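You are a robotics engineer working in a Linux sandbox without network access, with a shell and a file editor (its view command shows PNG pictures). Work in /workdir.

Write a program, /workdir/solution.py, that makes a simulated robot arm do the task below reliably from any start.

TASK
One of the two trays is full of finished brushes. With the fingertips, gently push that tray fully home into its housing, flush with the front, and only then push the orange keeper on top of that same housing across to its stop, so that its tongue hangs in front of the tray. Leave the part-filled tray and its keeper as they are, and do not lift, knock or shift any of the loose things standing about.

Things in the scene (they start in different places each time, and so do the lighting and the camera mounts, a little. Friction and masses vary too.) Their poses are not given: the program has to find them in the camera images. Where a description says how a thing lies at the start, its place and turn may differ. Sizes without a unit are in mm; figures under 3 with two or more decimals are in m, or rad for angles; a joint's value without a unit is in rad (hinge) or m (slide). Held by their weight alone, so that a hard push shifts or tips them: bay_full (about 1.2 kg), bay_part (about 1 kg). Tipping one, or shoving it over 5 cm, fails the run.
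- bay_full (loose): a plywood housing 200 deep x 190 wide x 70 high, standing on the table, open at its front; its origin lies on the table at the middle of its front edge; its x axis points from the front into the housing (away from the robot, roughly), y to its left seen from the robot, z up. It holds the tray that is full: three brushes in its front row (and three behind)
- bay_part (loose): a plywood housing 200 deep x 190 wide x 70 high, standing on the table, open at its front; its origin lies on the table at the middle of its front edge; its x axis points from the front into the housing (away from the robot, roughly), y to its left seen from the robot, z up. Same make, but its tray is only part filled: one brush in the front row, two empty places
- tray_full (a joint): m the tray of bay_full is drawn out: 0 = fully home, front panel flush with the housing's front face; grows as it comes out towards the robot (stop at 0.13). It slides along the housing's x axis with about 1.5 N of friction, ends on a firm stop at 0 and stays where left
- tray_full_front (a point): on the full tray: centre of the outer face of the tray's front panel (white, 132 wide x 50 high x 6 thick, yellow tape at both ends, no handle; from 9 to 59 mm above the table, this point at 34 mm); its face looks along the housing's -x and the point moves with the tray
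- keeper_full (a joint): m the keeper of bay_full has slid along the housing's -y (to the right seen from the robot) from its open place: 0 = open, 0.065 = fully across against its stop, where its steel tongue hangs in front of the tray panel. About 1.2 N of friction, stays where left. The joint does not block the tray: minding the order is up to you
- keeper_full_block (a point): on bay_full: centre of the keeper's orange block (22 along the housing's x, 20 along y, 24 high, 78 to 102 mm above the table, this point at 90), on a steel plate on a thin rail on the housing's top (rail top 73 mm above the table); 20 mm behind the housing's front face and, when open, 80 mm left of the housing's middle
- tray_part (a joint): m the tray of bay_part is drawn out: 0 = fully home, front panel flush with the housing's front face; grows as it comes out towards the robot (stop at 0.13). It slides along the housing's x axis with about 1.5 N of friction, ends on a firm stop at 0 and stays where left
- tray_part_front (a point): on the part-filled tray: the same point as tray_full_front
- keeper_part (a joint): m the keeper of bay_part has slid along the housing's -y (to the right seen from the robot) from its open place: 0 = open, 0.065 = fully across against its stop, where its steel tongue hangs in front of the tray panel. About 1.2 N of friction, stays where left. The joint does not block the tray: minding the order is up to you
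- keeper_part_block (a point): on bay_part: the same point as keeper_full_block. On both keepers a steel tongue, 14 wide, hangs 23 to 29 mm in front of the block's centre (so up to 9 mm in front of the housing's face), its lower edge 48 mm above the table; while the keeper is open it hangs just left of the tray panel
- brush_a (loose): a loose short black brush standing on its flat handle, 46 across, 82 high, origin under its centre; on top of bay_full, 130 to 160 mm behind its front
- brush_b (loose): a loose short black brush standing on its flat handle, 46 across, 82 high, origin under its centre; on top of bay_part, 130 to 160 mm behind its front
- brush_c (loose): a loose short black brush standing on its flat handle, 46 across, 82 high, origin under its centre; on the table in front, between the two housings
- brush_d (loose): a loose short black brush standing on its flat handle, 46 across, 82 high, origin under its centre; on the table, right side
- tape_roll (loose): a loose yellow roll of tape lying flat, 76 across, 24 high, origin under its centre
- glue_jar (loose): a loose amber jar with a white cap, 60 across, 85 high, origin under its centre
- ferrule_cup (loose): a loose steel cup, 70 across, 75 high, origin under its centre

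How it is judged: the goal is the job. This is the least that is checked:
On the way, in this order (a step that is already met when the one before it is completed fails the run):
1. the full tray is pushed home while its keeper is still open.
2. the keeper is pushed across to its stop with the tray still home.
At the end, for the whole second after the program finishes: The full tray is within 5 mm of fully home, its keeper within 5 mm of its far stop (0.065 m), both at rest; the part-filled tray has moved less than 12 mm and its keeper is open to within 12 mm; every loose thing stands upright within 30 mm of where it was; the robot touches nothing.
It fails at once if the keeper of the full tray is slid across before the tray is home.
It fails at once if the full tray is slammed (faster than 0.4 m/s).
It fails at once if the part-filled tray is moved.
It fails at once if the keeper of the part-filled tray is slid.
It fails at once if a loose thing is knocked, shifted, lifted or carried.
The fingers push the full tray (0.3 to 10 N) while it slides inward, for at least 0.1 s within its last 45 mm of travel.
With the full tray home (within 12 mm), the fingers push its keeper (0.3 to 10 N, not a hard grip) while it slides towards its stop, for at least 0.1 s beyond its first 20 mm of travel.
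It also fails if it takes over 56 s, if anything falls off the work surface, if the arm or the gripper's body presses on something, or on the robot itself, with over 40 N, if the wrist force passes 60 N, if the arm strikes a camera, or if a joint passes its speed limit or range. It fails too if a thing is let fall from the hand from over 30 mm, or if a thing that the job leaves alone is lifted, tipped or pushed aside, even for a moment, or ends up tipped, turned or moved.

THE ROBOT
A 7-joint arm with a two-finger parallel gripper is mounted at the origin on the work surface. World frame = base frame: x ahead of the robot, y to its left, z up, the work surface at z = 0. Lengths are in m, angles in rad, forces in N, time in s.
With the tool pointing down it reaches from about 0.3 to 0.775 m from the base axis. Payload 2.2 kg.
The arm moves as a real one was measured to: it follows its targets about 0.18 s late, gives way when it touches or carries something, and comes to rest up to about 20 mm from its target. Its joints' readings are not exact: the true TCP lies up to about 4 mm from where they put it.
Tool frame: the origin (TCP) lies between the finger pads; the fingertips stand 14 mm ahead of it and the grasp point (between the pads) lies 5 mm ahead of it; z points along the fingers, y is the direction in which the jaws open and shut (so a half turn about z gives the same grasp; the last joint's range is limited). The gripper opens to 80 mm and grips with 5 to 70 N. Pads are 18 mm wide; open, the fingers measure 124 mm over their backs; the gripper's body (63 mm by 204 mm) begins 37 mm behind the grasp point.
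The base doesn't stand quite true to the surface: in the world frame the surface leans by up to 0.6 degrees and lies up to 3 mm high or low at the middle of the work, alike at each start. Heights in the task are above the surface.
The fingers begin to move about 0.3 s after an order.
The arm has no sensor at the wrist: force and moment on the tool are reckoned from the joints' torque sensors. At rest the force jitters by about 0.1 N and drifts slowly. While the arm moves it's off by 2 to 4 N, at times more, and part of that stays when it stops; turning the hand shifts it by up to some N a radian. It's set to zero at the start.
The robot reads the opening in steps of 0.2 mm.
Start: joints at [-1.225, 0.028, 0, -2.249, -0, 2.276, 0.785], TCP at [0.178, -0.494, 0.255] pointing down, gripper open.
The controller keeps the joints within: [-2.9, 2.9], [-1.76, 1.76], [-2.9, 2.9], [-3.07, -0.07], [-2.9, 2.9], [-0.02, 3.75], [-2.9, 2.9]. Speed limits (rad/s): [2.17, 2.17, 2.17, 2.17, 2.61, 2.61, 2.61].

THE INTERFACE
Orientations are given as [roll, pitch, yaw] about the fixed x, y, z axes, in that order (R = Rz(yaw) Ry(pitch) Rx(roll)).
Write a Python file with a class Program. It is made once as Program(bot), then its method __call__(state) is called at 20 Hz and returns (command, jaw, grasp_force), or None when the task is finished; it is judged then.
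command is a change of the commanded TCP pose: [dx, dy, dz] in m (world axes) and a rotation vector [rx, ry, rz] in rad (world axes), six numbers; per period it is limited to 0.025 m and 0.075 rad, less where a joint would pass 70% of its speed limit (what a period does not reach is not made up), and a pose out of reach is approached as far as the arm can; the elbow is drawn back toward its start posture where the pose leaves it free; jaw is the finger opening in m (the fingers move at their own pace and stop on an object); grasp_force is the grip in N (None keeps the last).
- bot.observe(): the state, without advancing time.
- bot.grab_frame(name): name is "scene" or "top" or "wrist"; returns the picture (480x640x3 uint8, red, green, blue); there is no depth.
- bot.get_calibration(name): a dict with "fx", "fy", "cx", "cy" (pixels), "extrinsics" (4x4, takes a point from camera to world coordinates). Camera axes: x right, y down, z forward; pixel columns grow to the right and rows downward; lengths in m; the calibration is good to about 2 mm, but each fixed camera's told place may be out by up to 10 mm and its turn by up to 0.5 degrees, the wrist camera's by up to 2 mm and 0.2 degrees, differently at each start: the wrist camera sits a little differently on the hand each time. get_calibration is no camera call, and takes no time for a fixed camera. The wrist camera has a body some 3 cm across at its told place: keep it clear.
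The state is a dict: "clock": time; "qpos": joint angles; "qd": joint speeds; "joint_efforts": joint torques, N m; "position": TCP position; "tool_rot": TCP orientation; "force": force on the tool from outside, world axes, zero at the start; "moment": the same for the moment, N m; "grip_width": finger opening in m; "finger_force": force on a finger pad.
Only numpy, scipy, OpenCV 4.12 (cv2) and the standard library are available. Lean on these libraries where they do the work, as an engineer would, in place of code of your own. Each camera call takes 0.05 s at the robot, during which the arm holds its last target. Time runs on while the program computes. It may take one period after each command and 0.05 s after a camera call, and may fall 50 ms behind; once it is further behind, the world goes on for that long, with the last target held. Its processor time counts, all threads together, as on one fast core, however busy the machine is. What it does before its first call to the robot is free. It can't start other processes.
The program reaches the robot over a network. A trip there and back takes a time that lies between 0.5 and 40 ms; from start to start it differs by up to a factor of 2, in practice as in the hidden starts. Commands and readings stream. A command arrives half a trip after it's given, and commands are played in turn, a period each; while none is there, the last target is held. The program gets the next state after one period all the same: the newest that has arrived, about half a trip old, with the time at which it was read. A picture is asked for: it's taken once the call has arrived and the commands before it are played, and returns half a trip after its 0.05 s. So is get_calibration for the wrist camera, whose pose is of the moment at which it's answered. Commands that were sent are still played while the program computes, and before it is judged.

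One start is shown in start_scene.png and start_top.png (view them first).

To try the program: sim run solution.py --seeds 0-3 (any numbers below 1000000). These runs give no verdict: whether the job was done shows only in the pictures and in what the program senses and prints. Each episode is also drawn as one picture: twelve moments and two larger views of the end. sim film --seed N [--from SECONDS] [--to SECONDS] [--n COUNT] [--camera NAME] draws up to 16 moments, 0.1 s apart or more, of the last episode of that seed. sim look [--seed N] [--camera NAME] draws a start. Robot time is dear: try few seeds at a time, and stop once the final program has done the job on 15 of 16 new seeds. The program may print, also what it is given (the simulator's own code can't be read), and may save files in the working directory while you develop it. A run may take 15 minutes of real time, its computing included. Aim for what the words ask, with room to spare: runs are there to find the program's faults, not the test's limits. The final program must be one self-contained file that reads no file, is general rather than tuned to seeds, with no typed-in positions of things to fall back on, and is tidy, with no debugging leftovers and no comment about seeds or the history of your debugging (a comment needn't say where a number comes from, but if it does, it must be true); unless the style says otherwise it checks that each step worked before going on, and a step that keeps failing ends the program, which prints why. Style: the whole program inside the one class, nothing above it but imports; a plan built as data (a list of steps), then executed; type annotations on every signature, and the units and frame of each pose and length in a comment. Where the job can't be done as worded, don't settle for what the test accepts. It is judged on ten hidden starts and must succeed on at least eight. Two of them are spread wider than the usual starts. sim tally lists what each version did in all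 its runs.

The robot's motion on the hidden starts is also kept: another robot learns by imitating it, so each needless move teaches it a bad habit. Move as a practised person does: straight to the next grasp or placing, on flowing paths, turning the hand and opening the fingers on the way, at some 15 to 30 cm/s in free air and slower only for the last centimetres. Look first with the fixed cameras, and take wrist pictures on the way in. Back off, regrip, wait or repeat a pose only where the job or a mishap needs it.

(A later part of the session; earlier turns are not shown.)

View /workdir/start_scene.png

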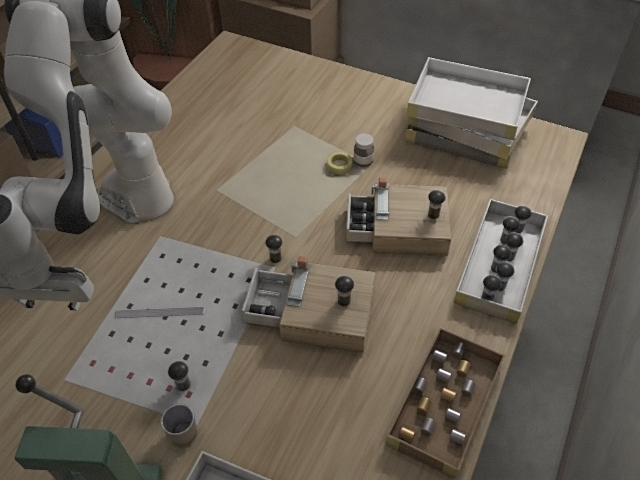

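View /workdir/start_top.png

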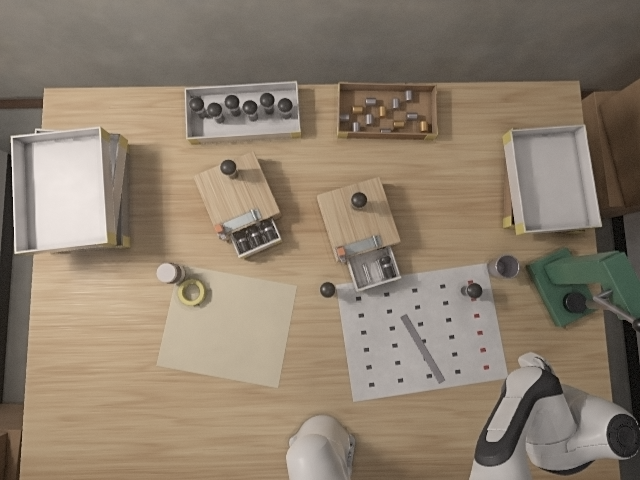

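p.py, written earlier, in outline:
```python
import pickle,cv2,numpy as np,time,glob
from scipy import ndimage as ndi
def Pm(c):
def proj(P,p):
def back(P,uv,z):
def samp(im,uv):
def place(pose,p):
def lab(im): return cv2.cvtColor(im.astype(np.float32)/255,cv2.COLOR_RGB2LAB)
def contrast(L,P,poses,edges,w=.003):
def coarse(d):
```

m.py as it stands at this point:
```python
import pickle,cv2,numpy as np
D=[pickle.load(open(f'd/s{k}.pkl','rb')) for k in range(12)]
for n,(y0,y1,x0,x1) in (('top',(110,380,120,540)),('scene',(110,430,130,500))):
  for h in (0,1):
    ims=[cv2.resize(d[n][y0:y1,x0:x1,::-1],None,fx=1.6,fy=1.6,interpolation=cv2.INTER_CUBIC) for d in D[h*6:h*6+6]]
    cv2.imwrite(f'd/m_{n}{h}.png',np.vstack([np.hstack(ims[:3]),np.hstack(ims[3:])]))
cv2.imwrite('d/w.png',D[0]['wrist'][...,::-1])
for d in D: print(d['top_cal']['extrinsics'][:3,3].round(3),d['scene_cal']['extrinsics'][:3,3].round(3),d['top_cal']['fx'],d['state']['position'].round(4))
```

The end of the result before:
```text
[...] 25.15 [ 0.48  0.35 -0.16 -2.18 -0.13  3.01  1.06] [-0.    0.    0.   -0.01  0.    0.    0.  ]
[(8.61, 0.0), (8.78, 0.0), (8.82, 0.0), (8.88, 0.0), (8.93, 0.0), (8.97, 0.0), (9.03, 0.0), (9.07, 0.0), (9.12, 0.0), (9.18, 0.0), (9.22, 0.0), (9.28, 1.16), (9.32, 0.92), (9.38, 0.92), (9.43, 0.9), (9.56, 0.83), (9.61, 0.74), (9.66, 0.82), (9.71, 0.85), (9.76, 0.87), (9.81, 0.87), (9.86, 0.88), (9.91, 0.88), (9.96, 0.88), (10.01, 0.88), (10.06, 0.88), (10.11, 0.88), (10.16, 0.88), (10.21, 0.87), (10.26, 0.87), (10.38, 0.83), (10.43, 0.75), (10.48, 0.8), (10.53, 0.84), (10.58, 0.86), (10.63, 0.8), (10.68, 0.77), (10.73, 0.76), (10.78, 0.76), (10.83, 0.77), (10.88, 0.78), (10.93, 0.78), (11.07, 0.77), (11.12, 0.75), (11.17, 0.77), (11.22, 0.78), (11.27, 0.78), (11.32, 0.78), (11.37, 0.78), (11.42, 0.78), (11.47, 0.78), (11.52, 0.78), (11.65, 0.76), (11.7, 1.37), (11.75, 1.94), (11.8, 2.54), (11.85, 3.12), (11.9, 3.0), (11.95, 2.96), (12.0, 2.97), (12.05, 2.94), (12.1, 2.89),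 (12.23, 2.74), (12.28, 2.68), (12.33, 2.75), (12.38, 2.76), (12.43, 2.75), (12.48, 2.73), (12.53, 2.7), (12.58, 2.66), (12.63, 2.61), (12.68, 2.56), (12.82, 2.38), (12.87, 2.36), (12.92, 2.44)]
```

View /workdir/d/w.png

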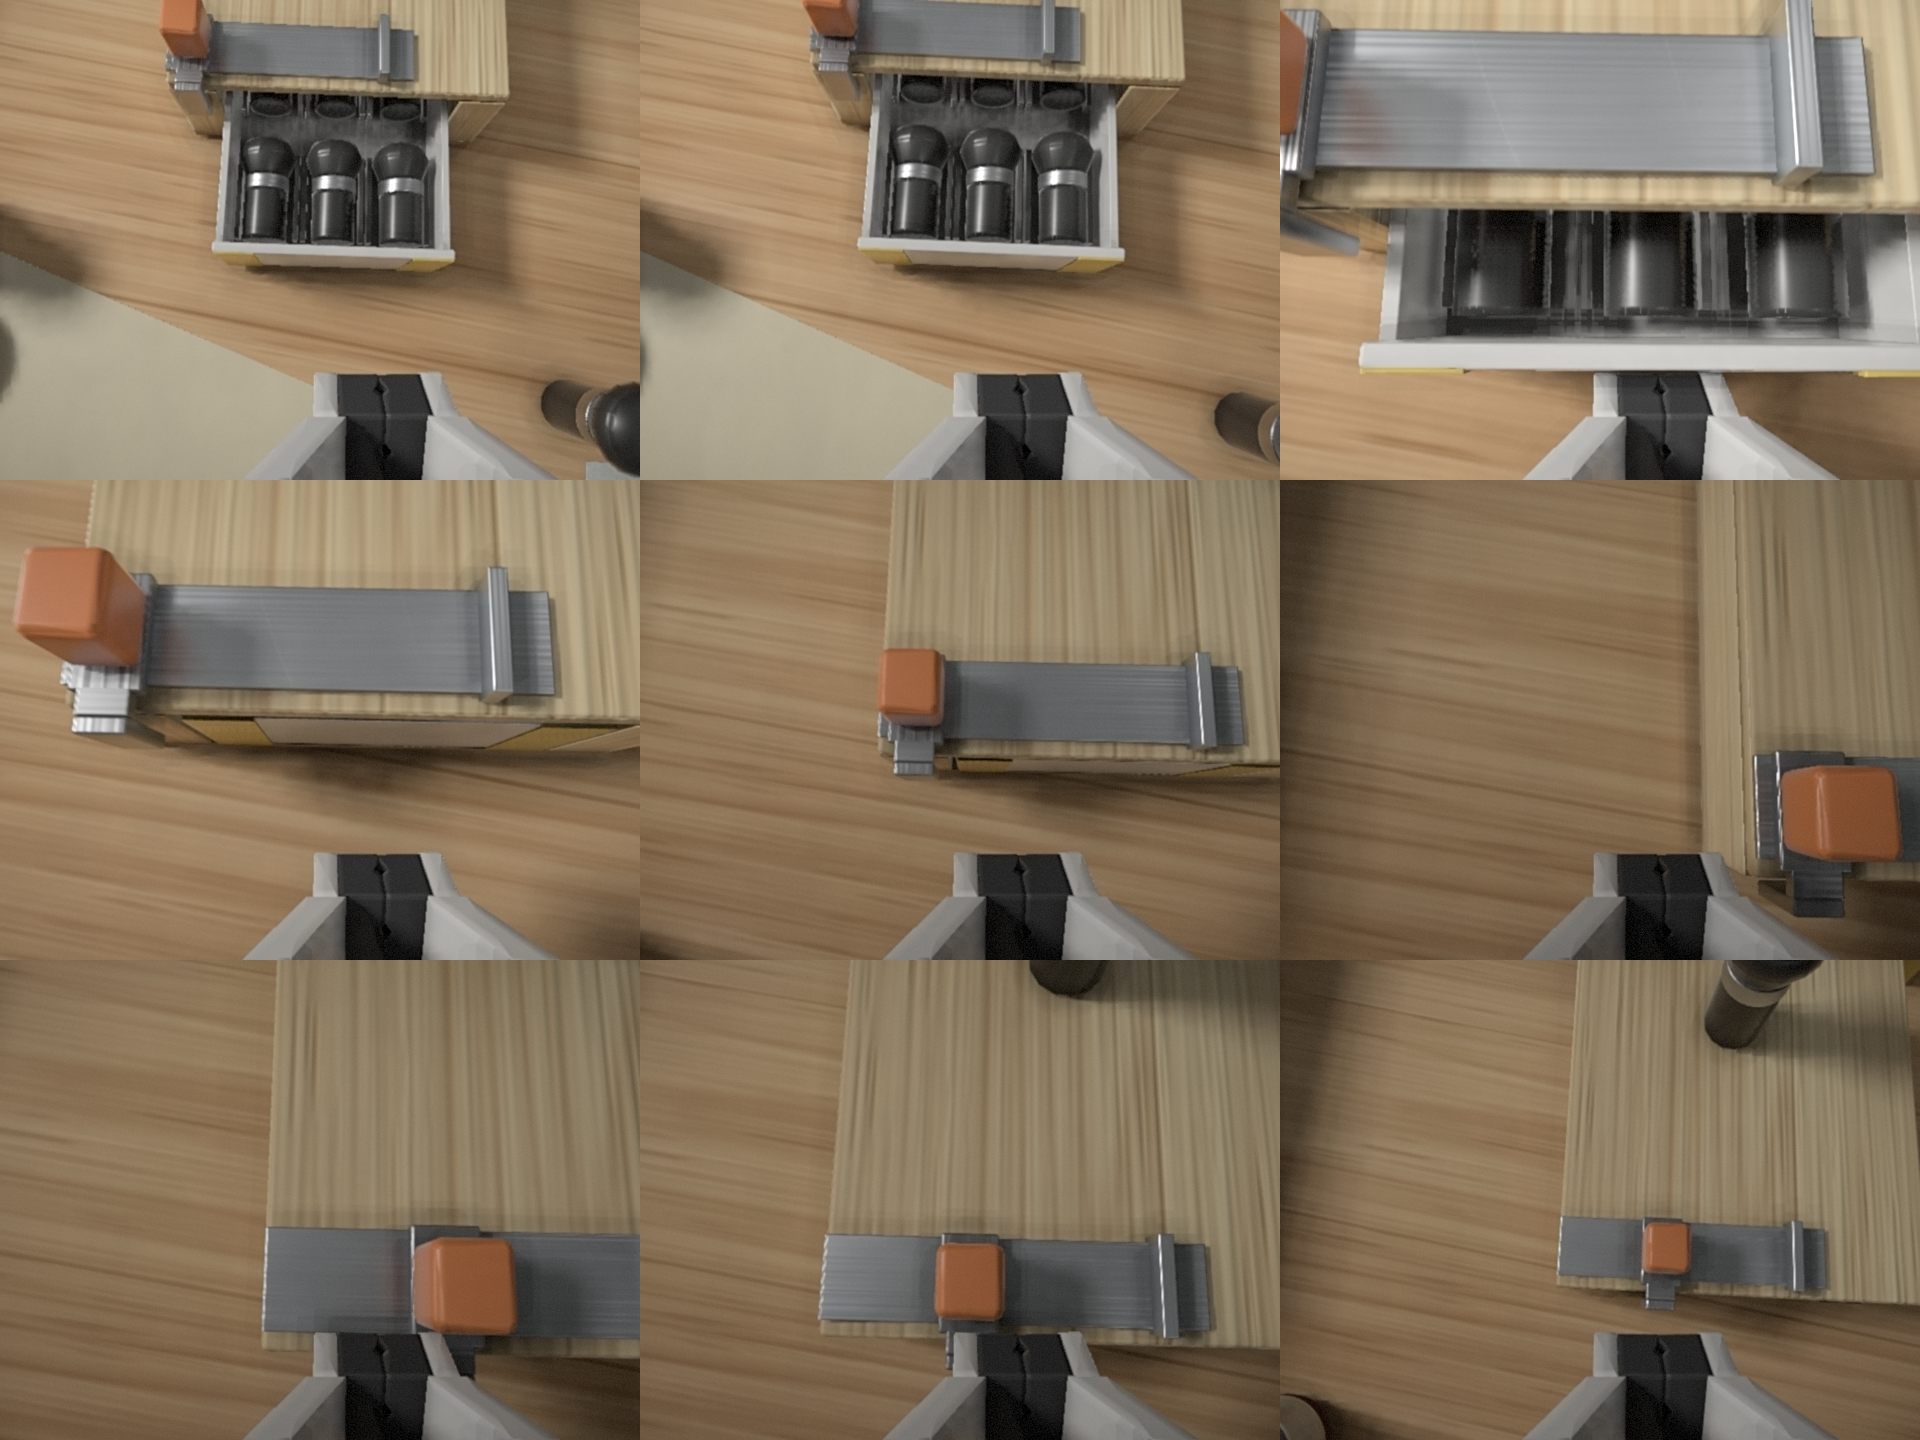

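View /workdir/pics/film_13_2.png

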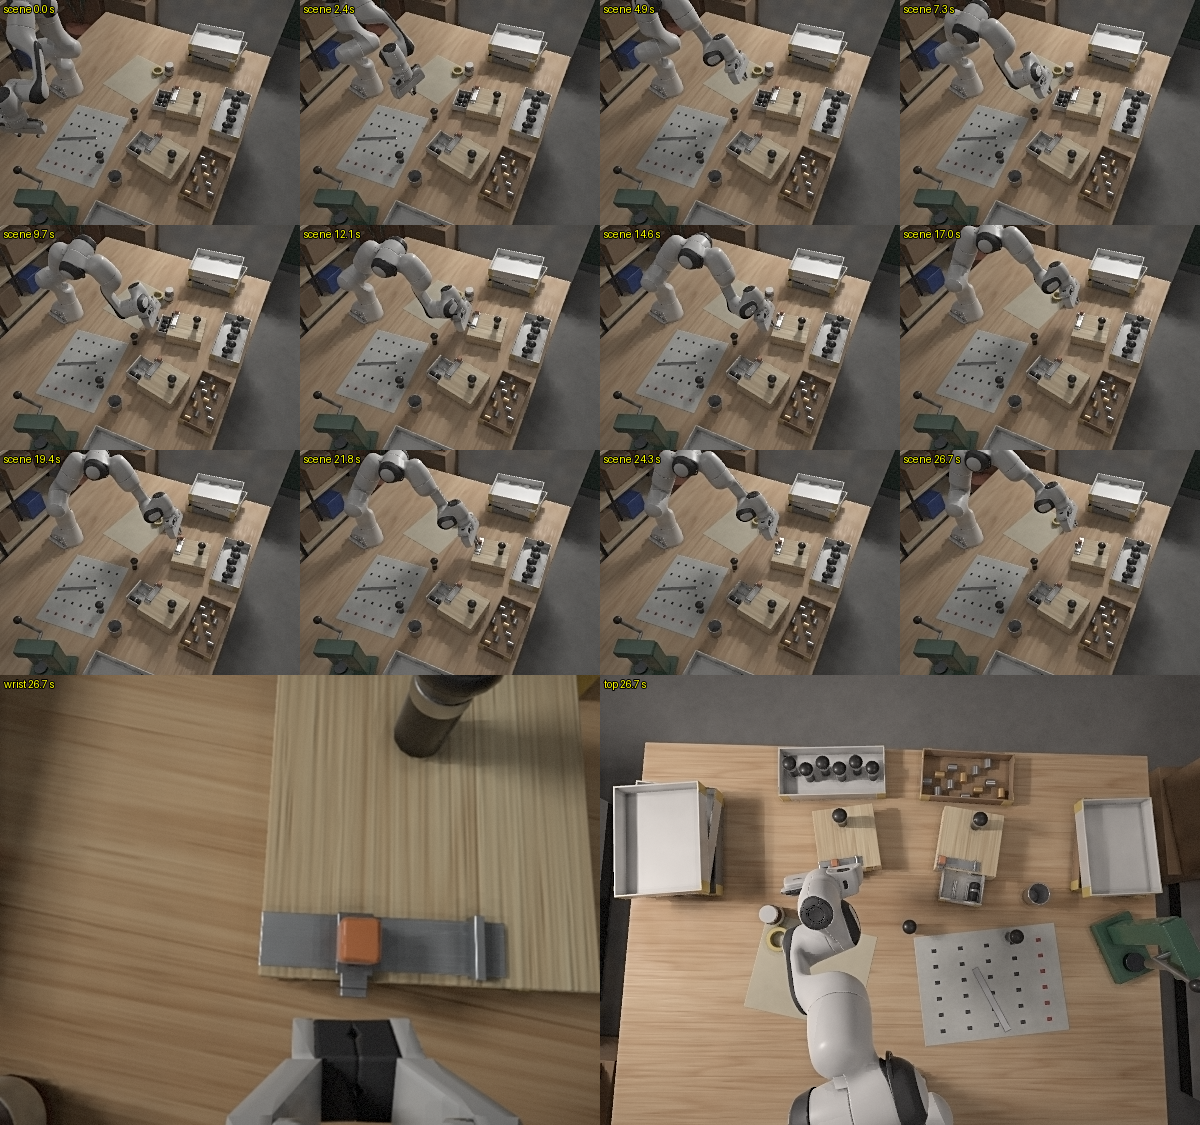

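```bash
cd /workdir; cat > v3.py <<'E'
from p import *
from scipy.spatial.transform import Rotation as R
log,pics,cal0=pickle.load(open('d/ex.pkl','rb'))
def rect(i,pose,z,x1,x0):
    P=Pm(pics[i][4]);xs=np.arange(x1,x0,-.0002);ys=np.arange(.11,-.11,-.0002)
    g=np.stack([*np.meshgrid(xs,ys,indexing='ij'),np.full((len(xs),len(ys)),z)],-1)
    im=samp(pics[i][1],proj(P,place(pose,g)))
    for y in range(-100,101,10): u=int((.11-y/1e3)/.0002);cv2.line(im,(u,0),(u,12),(0,255,0));cv2.putText(im,str(y),(u-10,25),0,.4,(0,255,0))
    for x in range(-120,60,10): v=int((x1-x/1e3)/.0002);cv2.line(im,(0,v),(12,v),(0,255,0));cv2.putText(im,str(x),(14,v+4),0,.4,(0,255,0))
    return im
pose=[.6291-.0105,.1486-.001,.1658]
a=np.vstack([rect(3,pose,.072,.05,-.02),rect(3,pose,.059,0,-.11),rect(7,pose,.059,-.04,-.11)])
pose=[.6291+.017,.1486+.003,.1658]
b=np.vstack([rect(29,pose,.072,.05,-.02),rect(27,pose,.072,.05,-.02),rect(20,pose,.102,.05,-.02)])
b=np.vstack([b,np.zeros((len(a)-len(b),*b.shape[1:]),np.uint8)])
cv2.imwrite('d/w.png',np.hstack([a,b])[...,::-1])
ims=[]
for k in range(12):
    d=pickle.load(open(f'd/s{k}.pkl','rb'));P=Pm(d['top_cal']);res=.002
    A=np.array([[0,-res,.9],[-res,0,.6],[0,0,.075],[0,0,1]])
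    im=cv2.warpPerspective(d['top'],P@A,(600,340),flags=cv2.INTER_CUBIC|cv2.WARP_INVERSE_MAP)
    t=time.time()
    c=cv2.HoughCircles(cv2.cvtColor(im,cv2.COLOR_RGB2GRAY),cv2.HOUGH_GRADIENT_ALT,1,15,param1=100,param2=.7,minRadius=9,maxRadius=21)
    print(time.time()-t)
    for u,v,r in c[0]: cv2.circle(im,(int(u+.5),int(v+.5)),int(r+.5),(0,255,0))
    ims.append(im[...,::-1])
cv2.imwrite('d/c.png',np.vstack([np.hstack(ims[i:i+3]) for i in range(0,12,3)]))
E
python3 v3.py
cat > ik.py <<'E'
import numpy as np
from scipy.spatial.transform import Rotation as R, Slerp
a=[0,0,0,.0825,-.0825,0,.088];d=[.333,0,.316,0,.384,0,0];al=np.array([0,-1,1,1,-1,1,1])*np.pi/2
def fk(q):
    T=np.eye(4);Z=[];O=[]
    for i in range(7):
        ca,sa,c,s=np.cos(al[i]),np.sin(al[i]),np.cos(q[i]),np.sin(q[i])
        T=T@np.array([[c,-s,0,a[i]],[s*ca,c*ca,-sa,-sa*d[i]],[s*sa,c*sa,ca,ca*d[i]],[0,0,0,1]]);Z.append(T[:3,2]);O.append(T[:3,3])
    p=T[:3,3]+T[:3,2]*.2104;Z=np.array(Z)
    return p,R.from_matrix(T[:3,:3])*R.from_euler('z',-np.pi/4),np.vstack([np.cross(Z,p-np.array(O)).T,Z.T])
q0=np.array([-1.225,.028,0,-2.249,0,2.276,.785])
def go(q,p,r):
    q=q.copy()
    for it in range(3):
        pp,rr,J=fk(q);Ji=np.linalg.pinv(J);q+=Ji@np.r_[p-pp,(r*rr.inv()).as_rotvec()]
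        if it==0: q+=(np.eye(7)-Ji@J)@(q0-q)*.03
    return q
if __name__=='__main__':
  print(fk(q0)[0])
  for t0,t1 in((0,12),(6,12),(12,12),(15,15)):
    res=[]
    for x in(.49,.56,.66):
      for y in(-.28,-.1,.1,.3):
        for yaw in(-.55,0,.55):
          H=R.from_euler('z',yaw);W=lambda *p:np.array([x,y,0])+H.apply(p)
          O=lambda t,w:H*R.from_euler('z',w,degrees=True)*R.from_euler('y',-t,degrees=True)*R.from_euler('x',np.pi)
          p,r,_=fk(q0);q=q0;m=0;m5=0;m4=0
          for j,(P,Q,T) in enumerate(((W(-.15,0,.18),O(t0,12),3),(W(-.14,0,.06),O(t0,12),.8),(W(-.012,0,.06),O(t1,12),2))):
            n=int(T*20);sl=Slerp([0,1],R.concatenate([r,Q]))
            pol=lambda p:np.array([np.hypot(*p[:2]),np.arctan2(p[1],p[0]),p[2]])
            for i in range(1,n+1):
              u=i/n;c=pol(p)*(1-u)+pol(P)*u
              pp=np.array([c[0]*np.cos(c[1]),c[0]*np.sin(c[1]),c[2]]) if j==0 else p+(P-p)*u
              qn=go(q,pp,sl(u));m=max(m,np.abs(qn-q).max()*20);q=qn;m5=max(m5,abs(q[4]));m4=min(m4,q[3])
            p,r=P,Q
          res.append((m,m5,m4))
    res=np.array(res);print(t0,t1,'maxspeed',np.sort(res[:,0])[[18,-6,-3,-1]].round(2),'q5',np.sort(res[:,1])[[18,-6,-1]].round(2),res[:,2].min().round(2))
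E
python3 ik.py
```

View /workdir/d/w.png

View /workdir/d/c.png

```text
0.015085935592651367
0.014596223831176758
0.013529539108276367
0.013876676559448242
0.014255523681640625
0.014673233032226562
0.014450550079345703
0.013484716415405273
0.013880252838134766
0.014734983444213867
0.01412200927734375
0.014436721801757812
[ 0.17787937 -0.49373635  0.24965026]
0 12 maxspeed [0.53 1.18 1.53 2.15] q5 [0.46 0.63 0.82] -2.86
6 12 maxspeed [0.58 1.58 3.06 4.6 ] q5 [0.49 0.74 0.95] -2.92
12 12 maxspeed [ 0.64  2.48  7.27 33.36] q5 [0.63 1.07 1.61] -2.97
15 15 maxspeed [ 0.66  3.27  6.87 25.7 ] q5 [0.67 1.27 1.72] -3.0
```

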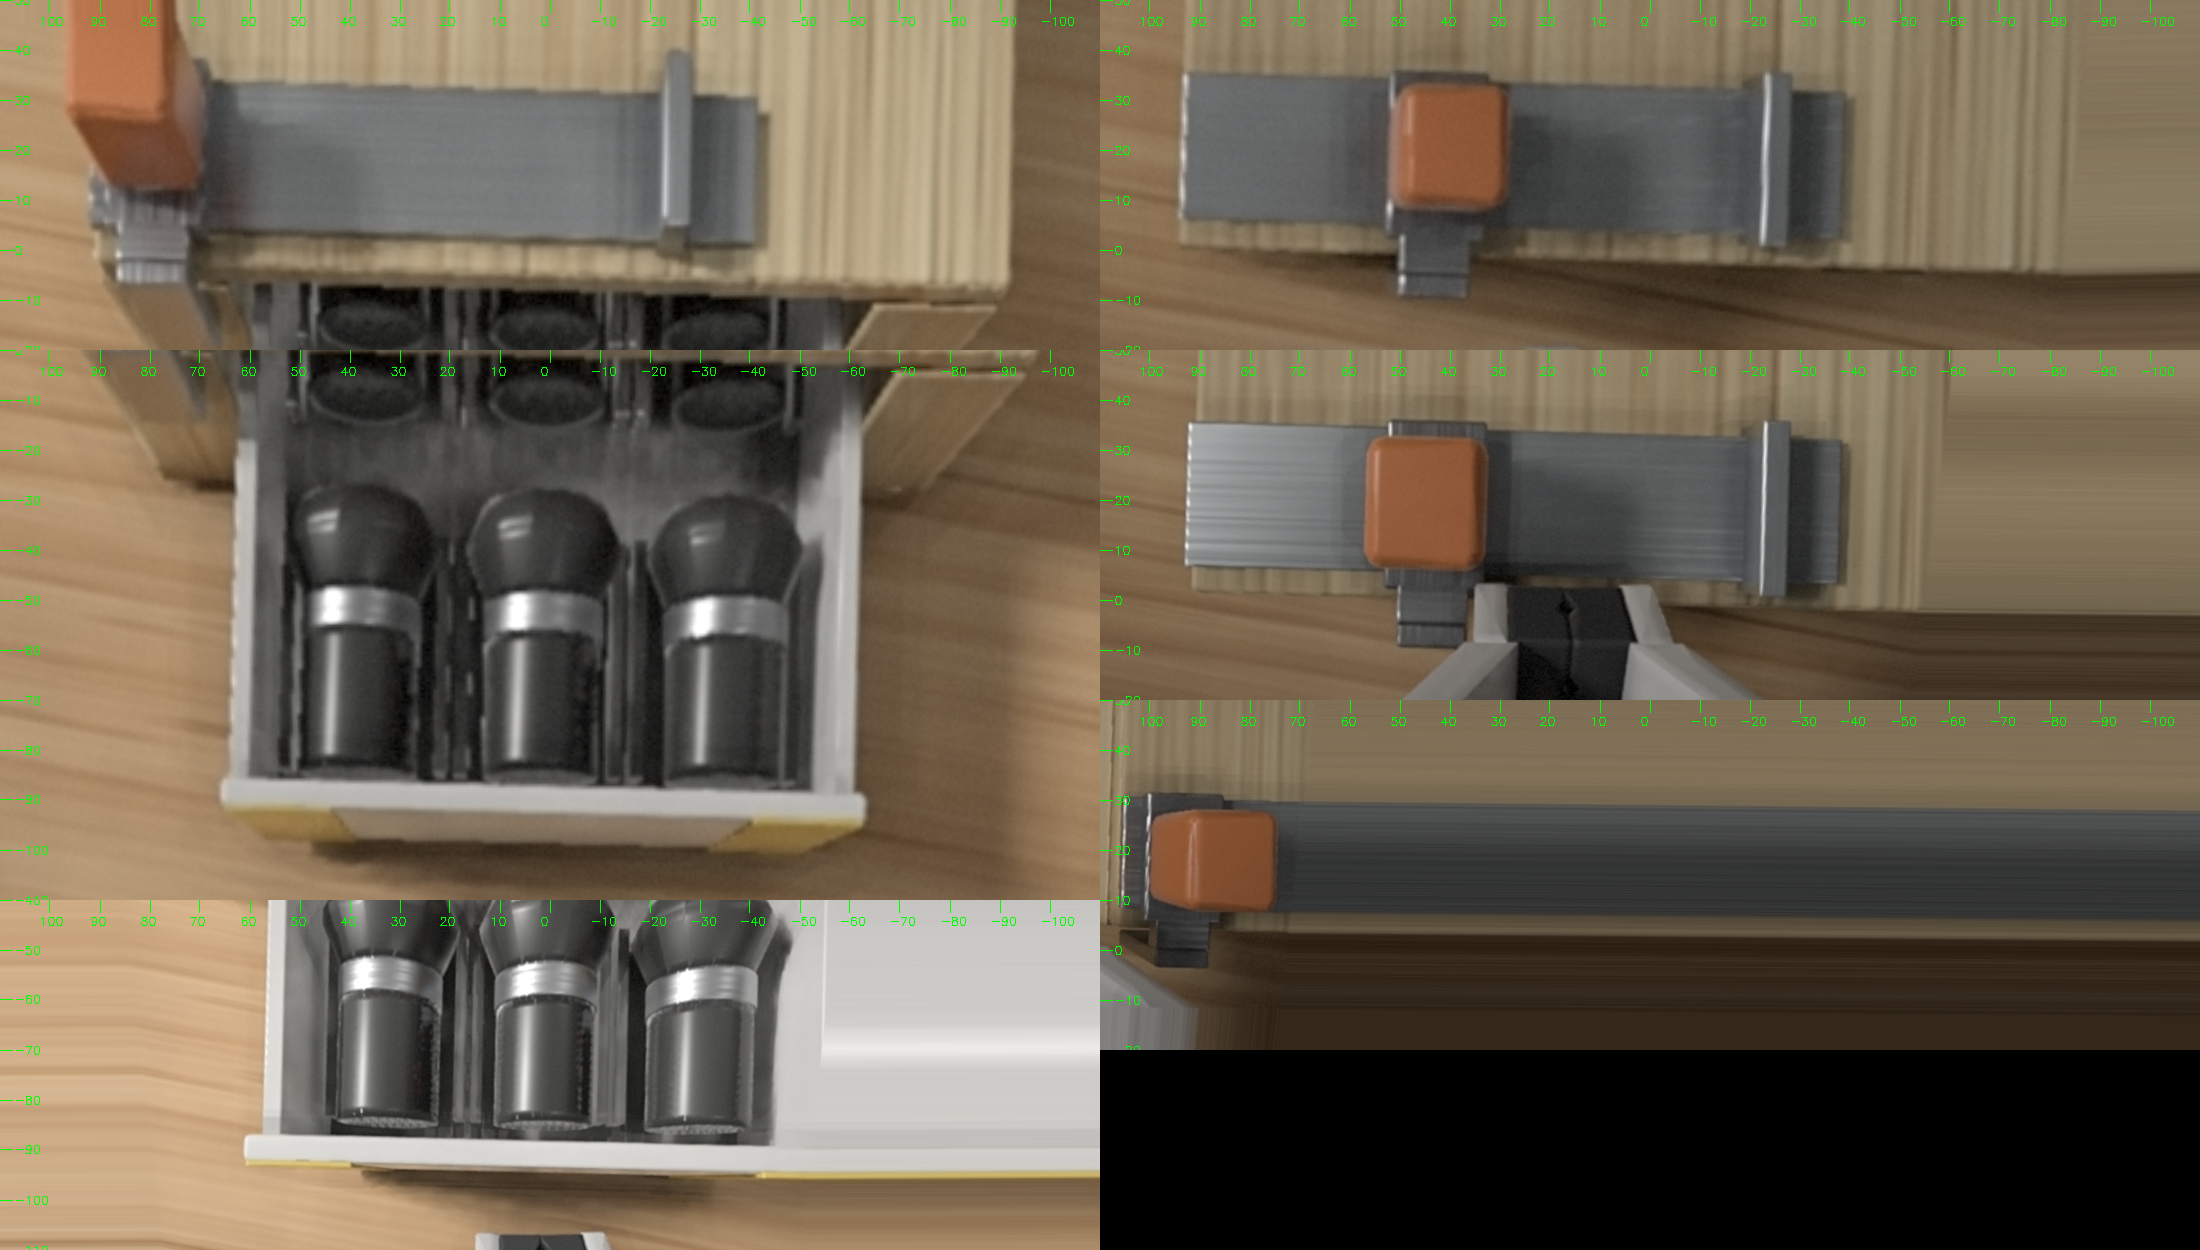

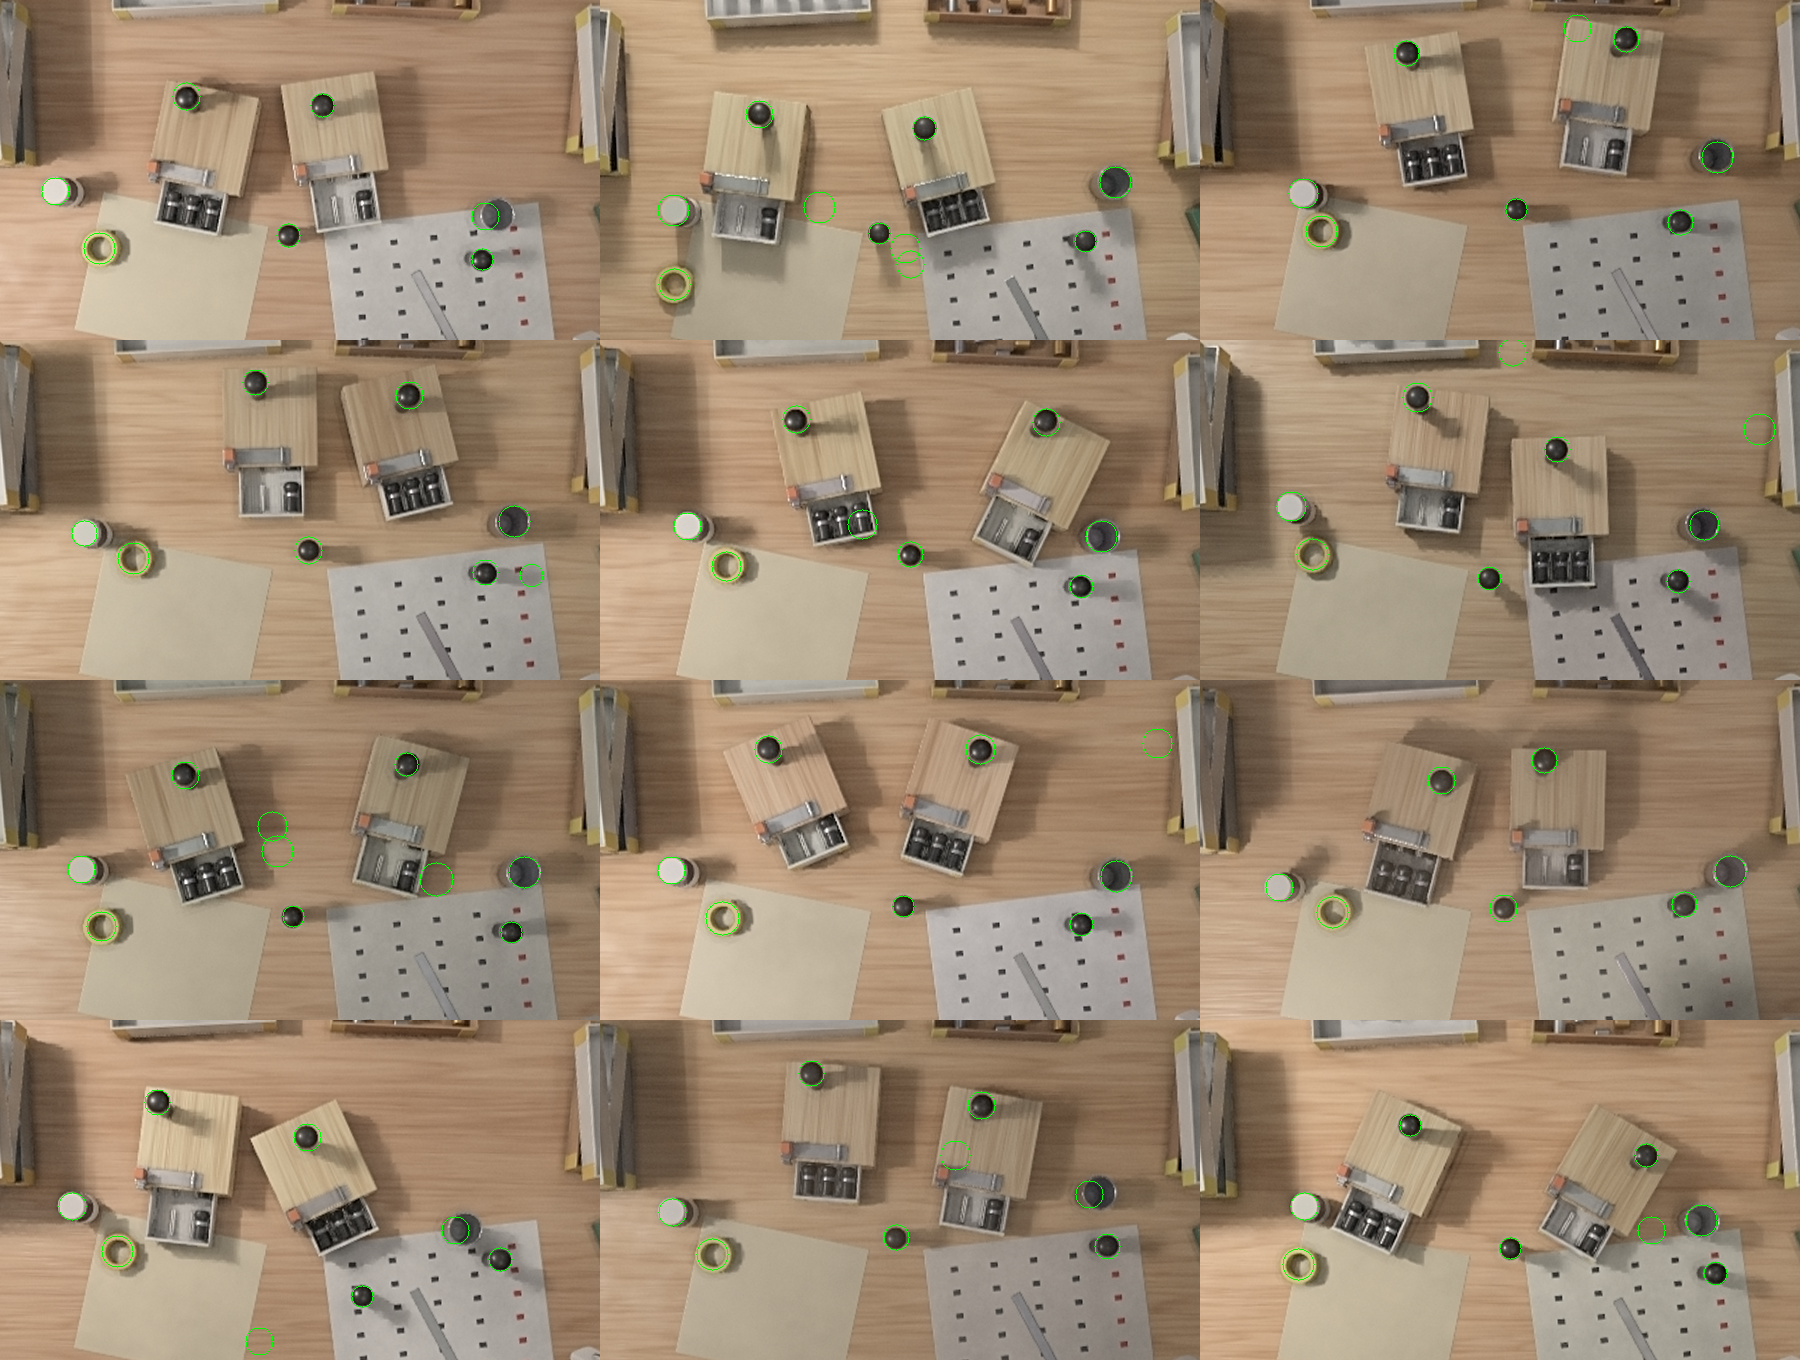

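```bash
cd /workdir; cat > solution.py <<'E'
from collections import deque
from itertools import product
from typing import Any, Callable, Generator, Iterator, NamedTuple, Optional

import cv2
import numpy as np
from scipy.interpolate import BSpline
from scipy.optimize import least_squares
from scipy.spatial.transform import Rotation


class Program:
    """Push the full tray home with the shut fingertips, then slide its keeper across.

    Lengths are in m, angles in rad, forces in N and times in s.
    World frame: the robot's base frame.
    Bay frame: origin on the table under the middle of a housing's front edge,
        x into the housing, y to its left, z up.
    A bay is [x, y, z, yaw, tray, keeper]: its bay frame in the world frame, how far its
        tray is drawn out and how far its keeper is across.
    A hand pose is [x, y, z, turn, lean] in the full bay's frame: the point between the
        fingertips, the hand's turn about z (0: jaws along y) and its lean about the jaw
        axis (0: pointing down, positive: fingertips leading).
    """

    # An action yields one command per period and returns why it failed, or None.
    Action = Generator[np.ndarray, None, Optional[str]]

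    class Step(NamedTuple):
        name: str
        action: Callable[[], "Program.Action"]
        resume: Optional[str] = None  # step to go back to after a failure; None ends the program

    class Edge(NamedTuple):
        start: tuple  # m, bay frame, tray home and keeper open; the part lies left of start -> end
        end: tuple  # m, likewise
        cue: int  # the colour cue that is higher on the part than beside it
        slide: tuple = (0, 0)  # whether it moves with the (tray, keeper)
        depth: float = 0.0  # m, height of a side face of the same colour below the edge

    X, Y, Z, YAW, TRAY, KEEPER = range(6)  # entries of a bay
    WHITE, GREY, ORANGE = range(3)  # colour cues

    # Housing: m, bay frame.
    LID_EDGES = np.array([
        [(0.0, 0.095, 0.07), (0.2, 0.095, 0.07)],
        [(0.0, -0.095, 0.07), (0.2, -0.095, 0.07)],
        [(0.2, -0.095, 0.07), (0.2, 0.095, 0.07)],
        [(0.0, -0.095, 0.07), (0.0, 0.06, 0.07)],
        [(0.035, -0.035, 0.073), (0.035, 0.06, 0.073)]])
    PANEL_EDGES = (
        Edge((0.006, -0.05, 0.059), (0.006, 0.05, 0.059), WHITE, (1, 0)),)
    TRAY_EDGES = PANEL_EDGES + (
        Edge((0.0, 0.06, 0.059), (0.0, -0.06, 0.059), WHITE, (1, 0)),
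        Edge((0.05, 0.065, 0.053), (0.01, 0.065, 0.053), WHITE, (1, 0)),
        Edge((0.01, -0.065, 0.053), (0.05, -0.065, 0.053), WHITE, (1, 0)))
    RAIL_EDGES = (
        Edge((0.035, -0.018, 0.073), (0.035, 0.062, 0.073), GREY, depth=0.003),
        Edge((0.005, 0.062, 0.073), (0.005, -0.018, 0.073), GREY, depth=0.003),
        Edge((0.008, -0.04, 0.073), (0.032, -0.04, 0.073), GREY, depth=0.003))
    RAIL_HEAD_EDGES = (
        Edge((0.032, 0.095, 0.073), (0.008, 0.095, 0.073), GREY, depth=0.003),
        Edge((0.035, 0.04, 0.073), (0.035, 0.09, 0.073), GREY, depth=0.003))
    BLOCK_EDGES = (
        Edge((0.031, 0.073, 0.101), (0.031, 0.087, 0.101), ORANGE, (0, 1), 0.023),
        Edge((0.028, 0.09, 0.101), (0.012, 0.09, 0.101), ORANGE, (0, 1), 0.023),
        Edge((0.009, 0.087, 0.101), (0.009, 0.073, 0.101), ORANGE, (0, 1), 0.023),
        Edge((0.012, 0.07, 0.101), (0.028, 0.07, 0.101), ORANGE, (0, 1), 0.023))
    BLOCK_TOP = np.array([0.02, 0.08, 0.102])  # middle of the open keeper's top face
    BLOCK_HALF = np.array([0.011, 0.01, 0.0])  # half sizes of that face
    KEEPER_TRAVEL = 0.065
    LID_HEIGHT = 0.07
    THING_HEIGHT = 0.085  # the tallest loose thing

    # Hand: m, tool axes, measured from the point between the fingertips.
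    TIP_AHEAD = 0.014  # of the TCP
    TIP_HALF = np.array([0.009, 0.014, 0.0])  # half sizes of the shut fingertips
    BODY_CENTRE = np.array([0.0, 0.0, -0.086])
    BODY_HALF = np.array([0.0315, 0.102, 0.04])
    CAMERA_RADIUS = 0.02

    # Paths: m and rad, bay frame.
    TRAY_PUSH_Z = 0.047
    KEEPER_PUSH_Z = 0.09
    TRAVEL_Z = 0.17
    HOP_Z = 0.135
    LEAN = 0.18  # keeps the hand's body back from the keeper when the tray is home
    LEAN_SPAN = (0.08, 0.015)  # tray openings between which the hand leans over
    CLEARANCE = 0.022  # wanted round the hand's body

    # Motion.
    PERIOD = 0.05  # s
    LAG = 0.25  # s from a command to the reading that shows it
    TRIM_GAIN = 0.1  # share of the tracking error made up per period
    FREE_SPEED = 0.28  # m/s
    PUSH_SPEED = 0.06  # m/s
    SEAT_SPEED = 0.009  # m/s, over the last millimetres before a stop
    ACCELERATION = 0.6  # m/s^2

    # Checks.
    TOUCH_FORCE = 0.2  # N on a finger pad
    STOP_RISE = 0.35  # N on a finger pad over the sliding force
    HARD_FORCE = 2.5  # N on a finger pad
    CRASH_FORCE = 15.0  # N on the tool
    END_TOLERANCE = 0.004  # m
    TRIES = 3

    def __init__(self, bot: Any) -> None:
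        self.bot = bot
        self.plan = [
            self.Step("find the full tray", self._survey, "find the full tray"),
            self.Step("reach the tray", self._reach_tray),
            self.Step("push the tray home", self._push_tray, "push the tray home"),
            self.Step("reach the keeper", self._reach_keeper),
            self.Step("push the keeper across", self._push_keeper, "push the keeper across"),
            self.Step("withdraw", self._withdraw, "reach the keeper"),
        ]
        self.wrist = bot.get_calibration("wrist")
        self.state = bot.observe()
        # World frame: the commanded TCP pose, and the camera's pose in the tool frame (4x4).
        self.sent_position = np.array(self.state["position"])
        self.sent_rotation = Rotation.from_euler("xyz", self.state["tool_rot"])
        self.hand_eye = (np.linalg.inv(self._matrix(self.sent_position, self.sent_rotation))
                         @ self.wrist["extrinsics"])
        self.bay = np.zeros(6)  # best estimate of the full bay
        self.frame = np.zeros(4)  # [x, y, z, yaw] the hand steers by; glides to the estimate
        self.pose = np.zeros(5)  # hand pose aimed at
        self.speed = 0.0  # m/s along the path
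        self.trim = np.zeros(3)  # m, world axes: added to the aim to cancel the arm's friction
        self.aims = deque(maxlen=20)  # (time, x, y, z) of the TCP aimed at, world frame
        self.lane = self.tray_turn = self.keeper_turn = 0.0  # m, rad, rad: set by the survey
        self.commands = self._execute()

    def __call__(self, state: dict) -> Optional[tuple]:
        self.state = state
        command = next(self.commands, None)
        return None if command is None else (command, 0.0, 20.0)

    def _execute(self) -> Iterator[np.ndarray]:
        """Run the plan; a step that keeps failing ends it."""
        names = [step.name for step in self.plan]
        failures = dict.fromkeys(names, 0)
        index = 0
        while index < len(self.plan):
            step = self.plan[index]
            fault = yield from step.action()
            if fault is None:
                index += 1
                continue
            failures[step.name] += 1
            if step.resume is None or failures[step.name] == self.TRIES:
                print(f"Stopped: could not {step.name}: {fault}.")
                return
            print(f"Could not {step.name}: {fault}. Trying again.")
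            index = names.index(step.resume)
        print("Done: the full tray is home and its keeper is across.")

    # ---------------------------------------------------------------- steps

    def _survey(self) -> Action:
        """Find both housings and the loose things from above, and choose how to hold the hand."""
        image = self.bot.grab_frame("top")
        calibration = self.bot.get_calibration("top")
        camera = self._camera(calibration, calibration["extrinsics"])
        lab = cv2.cvtColor(image.astype(np.float32) / 255, cv2.COLOR_RGB2LAB)
        bays = self._find_bays(lab, camera)
        if len(bays) < 2:
            return f"{len(bays)} of 2 housings seen"
        fills = [self._fill(lab, camera, bay) for bay in bays]
        if abs(fills[0] - fills[1]) < 0.15:
            return "the two trays look equally full"
        self.bay = bays[int(np.argmax(fills))]
        self.frame = self.bay[:4].copy()
        self._choose_holds(self._find_obstacles(image, camera, bays))
        yield np.zeros(6)
        return None

    def _reach_tray(self) -> Action:
        """Swing round the base and down in front of the tray, with a wrist picture on the way."""
        roll, pitch, yaw = self.sent_rotation.as_euler("xyz")
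        tips = self.sent_position + self.sent_rotation.apply([0, 0, self.TIP_AHEAD])
        self.pose = np.r_[self._to_bay(self.bay, tips), yaw - self.bay[self.YAW], -pitch]
        entry = self._tray_pose(self.bay[self.TRAY] + 0.018)
        low = entry + [-0.025, 0, 0, 0, 0]
        high = low + [0, 0, self.TRAVEL_Z - self.TRAY_PUSH_Z, 0, 0]
        # Bow the swing outward, so that the arm does not have to fold up near its base.
        ends = np.array([tips, self._to_world(self.bay, high[:3])])[:, :2]
        middle = ends.mean(axis=0)
        bow = middle * (np.linalg.norm(ends, axis=1).mean() / np.linalg.norm(middle)) ** 1.5
        via = (self.pose + high) / 2
        via[:2] = self._to_bay(self.bay, np.r_[bow, 0])[:2]
        via[3] = 0.3 * self.pose[3] + 0.7 * high[3]

        path = self._path([via, high + [0, 0, 0.03, 0, 0], high - [0, 0, 0.04, 0, 0], low, entry],
                          [self.FREE_SPEED, self.FREE_SPEED, 0.16, 0.08, self.PUSH_SPEED])
        look_at = int(np.argmax(path[:, 2] < 0.115))
        fault = yield from self._follow(path[:look_at])
        if fault:
            return fault
        if not self._look(self.TRAY_EDGES, {self.X: 0.022, self.Y: 0.022, self.Z: 0.009,
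                                            self.YAW: 0.04}):
            return "the wrist camera does not see it"
        return (yield from self._follow(path[look_at:]))

    def _push_tray(self) -> Action:
        """Push until the stop is felt, and check that against the gap seen on the way."""
        home = self._tray_pose(0.0)[0]
        measured = False
        forces = []
        while not self._stop_felt(forces):
            opening = home - self._tips()[0]
            if not measured and forces and opening < 0.036:
                self.bay[self.TRAY] = opening
                measured = self._look(self.RAIL_EDGES + self.PANEL_EDGES,
                                      {self.X: 0.008, self.Y: 0.004, self.Z: 0.006,
                                       self.YAW: 0.02, self.TRAY: 0.008})
                if measured:
                    home = self.tips_seen[0] + self.bay[self.TRAY]
                continue_from = None
            if opening < -2 * self.END_TOLERANCE:
                break
            aim = self._tray_pose(home - self.pose[0])
            aim[0] = self.pose[0] + self._push_step(home - self._tips()[0])
            yield self._command(aim, free_axis=0)
        self.bay[self.TRAY] = gap = home - self._tips()[0]
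        self._let_go(np.array([1.0, 0.0, 0.0]))
        if abs(gap) > self.END_TOLERANCE:
            yield from self._follow(self._path([self.pose - [0.015, 0, 0, 0, 0]], [0.0]), guarded=False)
            return f"the push ended {gap * 1000:+.0f} mm from home"
        return None

    def _reach_keeper(self) -> Action:
        return None
        yield

    def _push_keeper(self) -> Action:
        return None
        yield

    def _withdraw(self) -> Action:
        return None
        yield
E
cat > sysid.py <<'E'
import pickle,numpy as np
from scipy.signal import lsim
log,pics,cal0=pickle.load(open('d/ex.pkl','rb'))
t=np.array([l[0]['clock'] for l in log]);c=np.array([l[2] for l in log]);p=np.array([l[0]['position'] for l in log])
T=np.arange(0,t[-1],.01)
C=np.stack([c[np.clip(np.searchsorted(t,T,'right')-1,0,None),i] for i in range(3)],1);Pp=np.stack([np.interp(T,t,p[:,i]) for i in range(3)],1)
for lo,hi in ((0,2.6),(14,25)):
  r=[]
  for d in range(0,26,2):
    for tau in np.arange(.02,.26,.02):
      y=C[0].copy();Y=[]
      for i in range(len(T)): y=y+(C[max(i-d,0)]-y)*.01/tau;Y.append(y)
      m=(T>lo)&(T<hi);e=(np.array(Y)-Pp)[m];r.append((e.std(0).mean()*1e3,d,round(tau,2)))
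  print(sorted(r)[:4])
E
python3 sysid.py
```

```text
[(np.float64(3.6372196590272625), 20, np.float64(0.04)), (np.float64(3.6418145338949732), 18, np.float64(0.06)), (np.float64(3.665656923005677), 16, np.float64(0.08)), (np.float64(3.701467466916112), 22, np.float64(0.02))]
[(np.float64(3.5134475216792613), 20, np.float64(0.1)), (np.float64(3.5148684744253655), 18, np.float64(0.12)), (np.float64(3.5213573414490664), 22, np.float64(0.08)), (np.float64(3.5269354570517177), 16, np.float64(0.14))]
```

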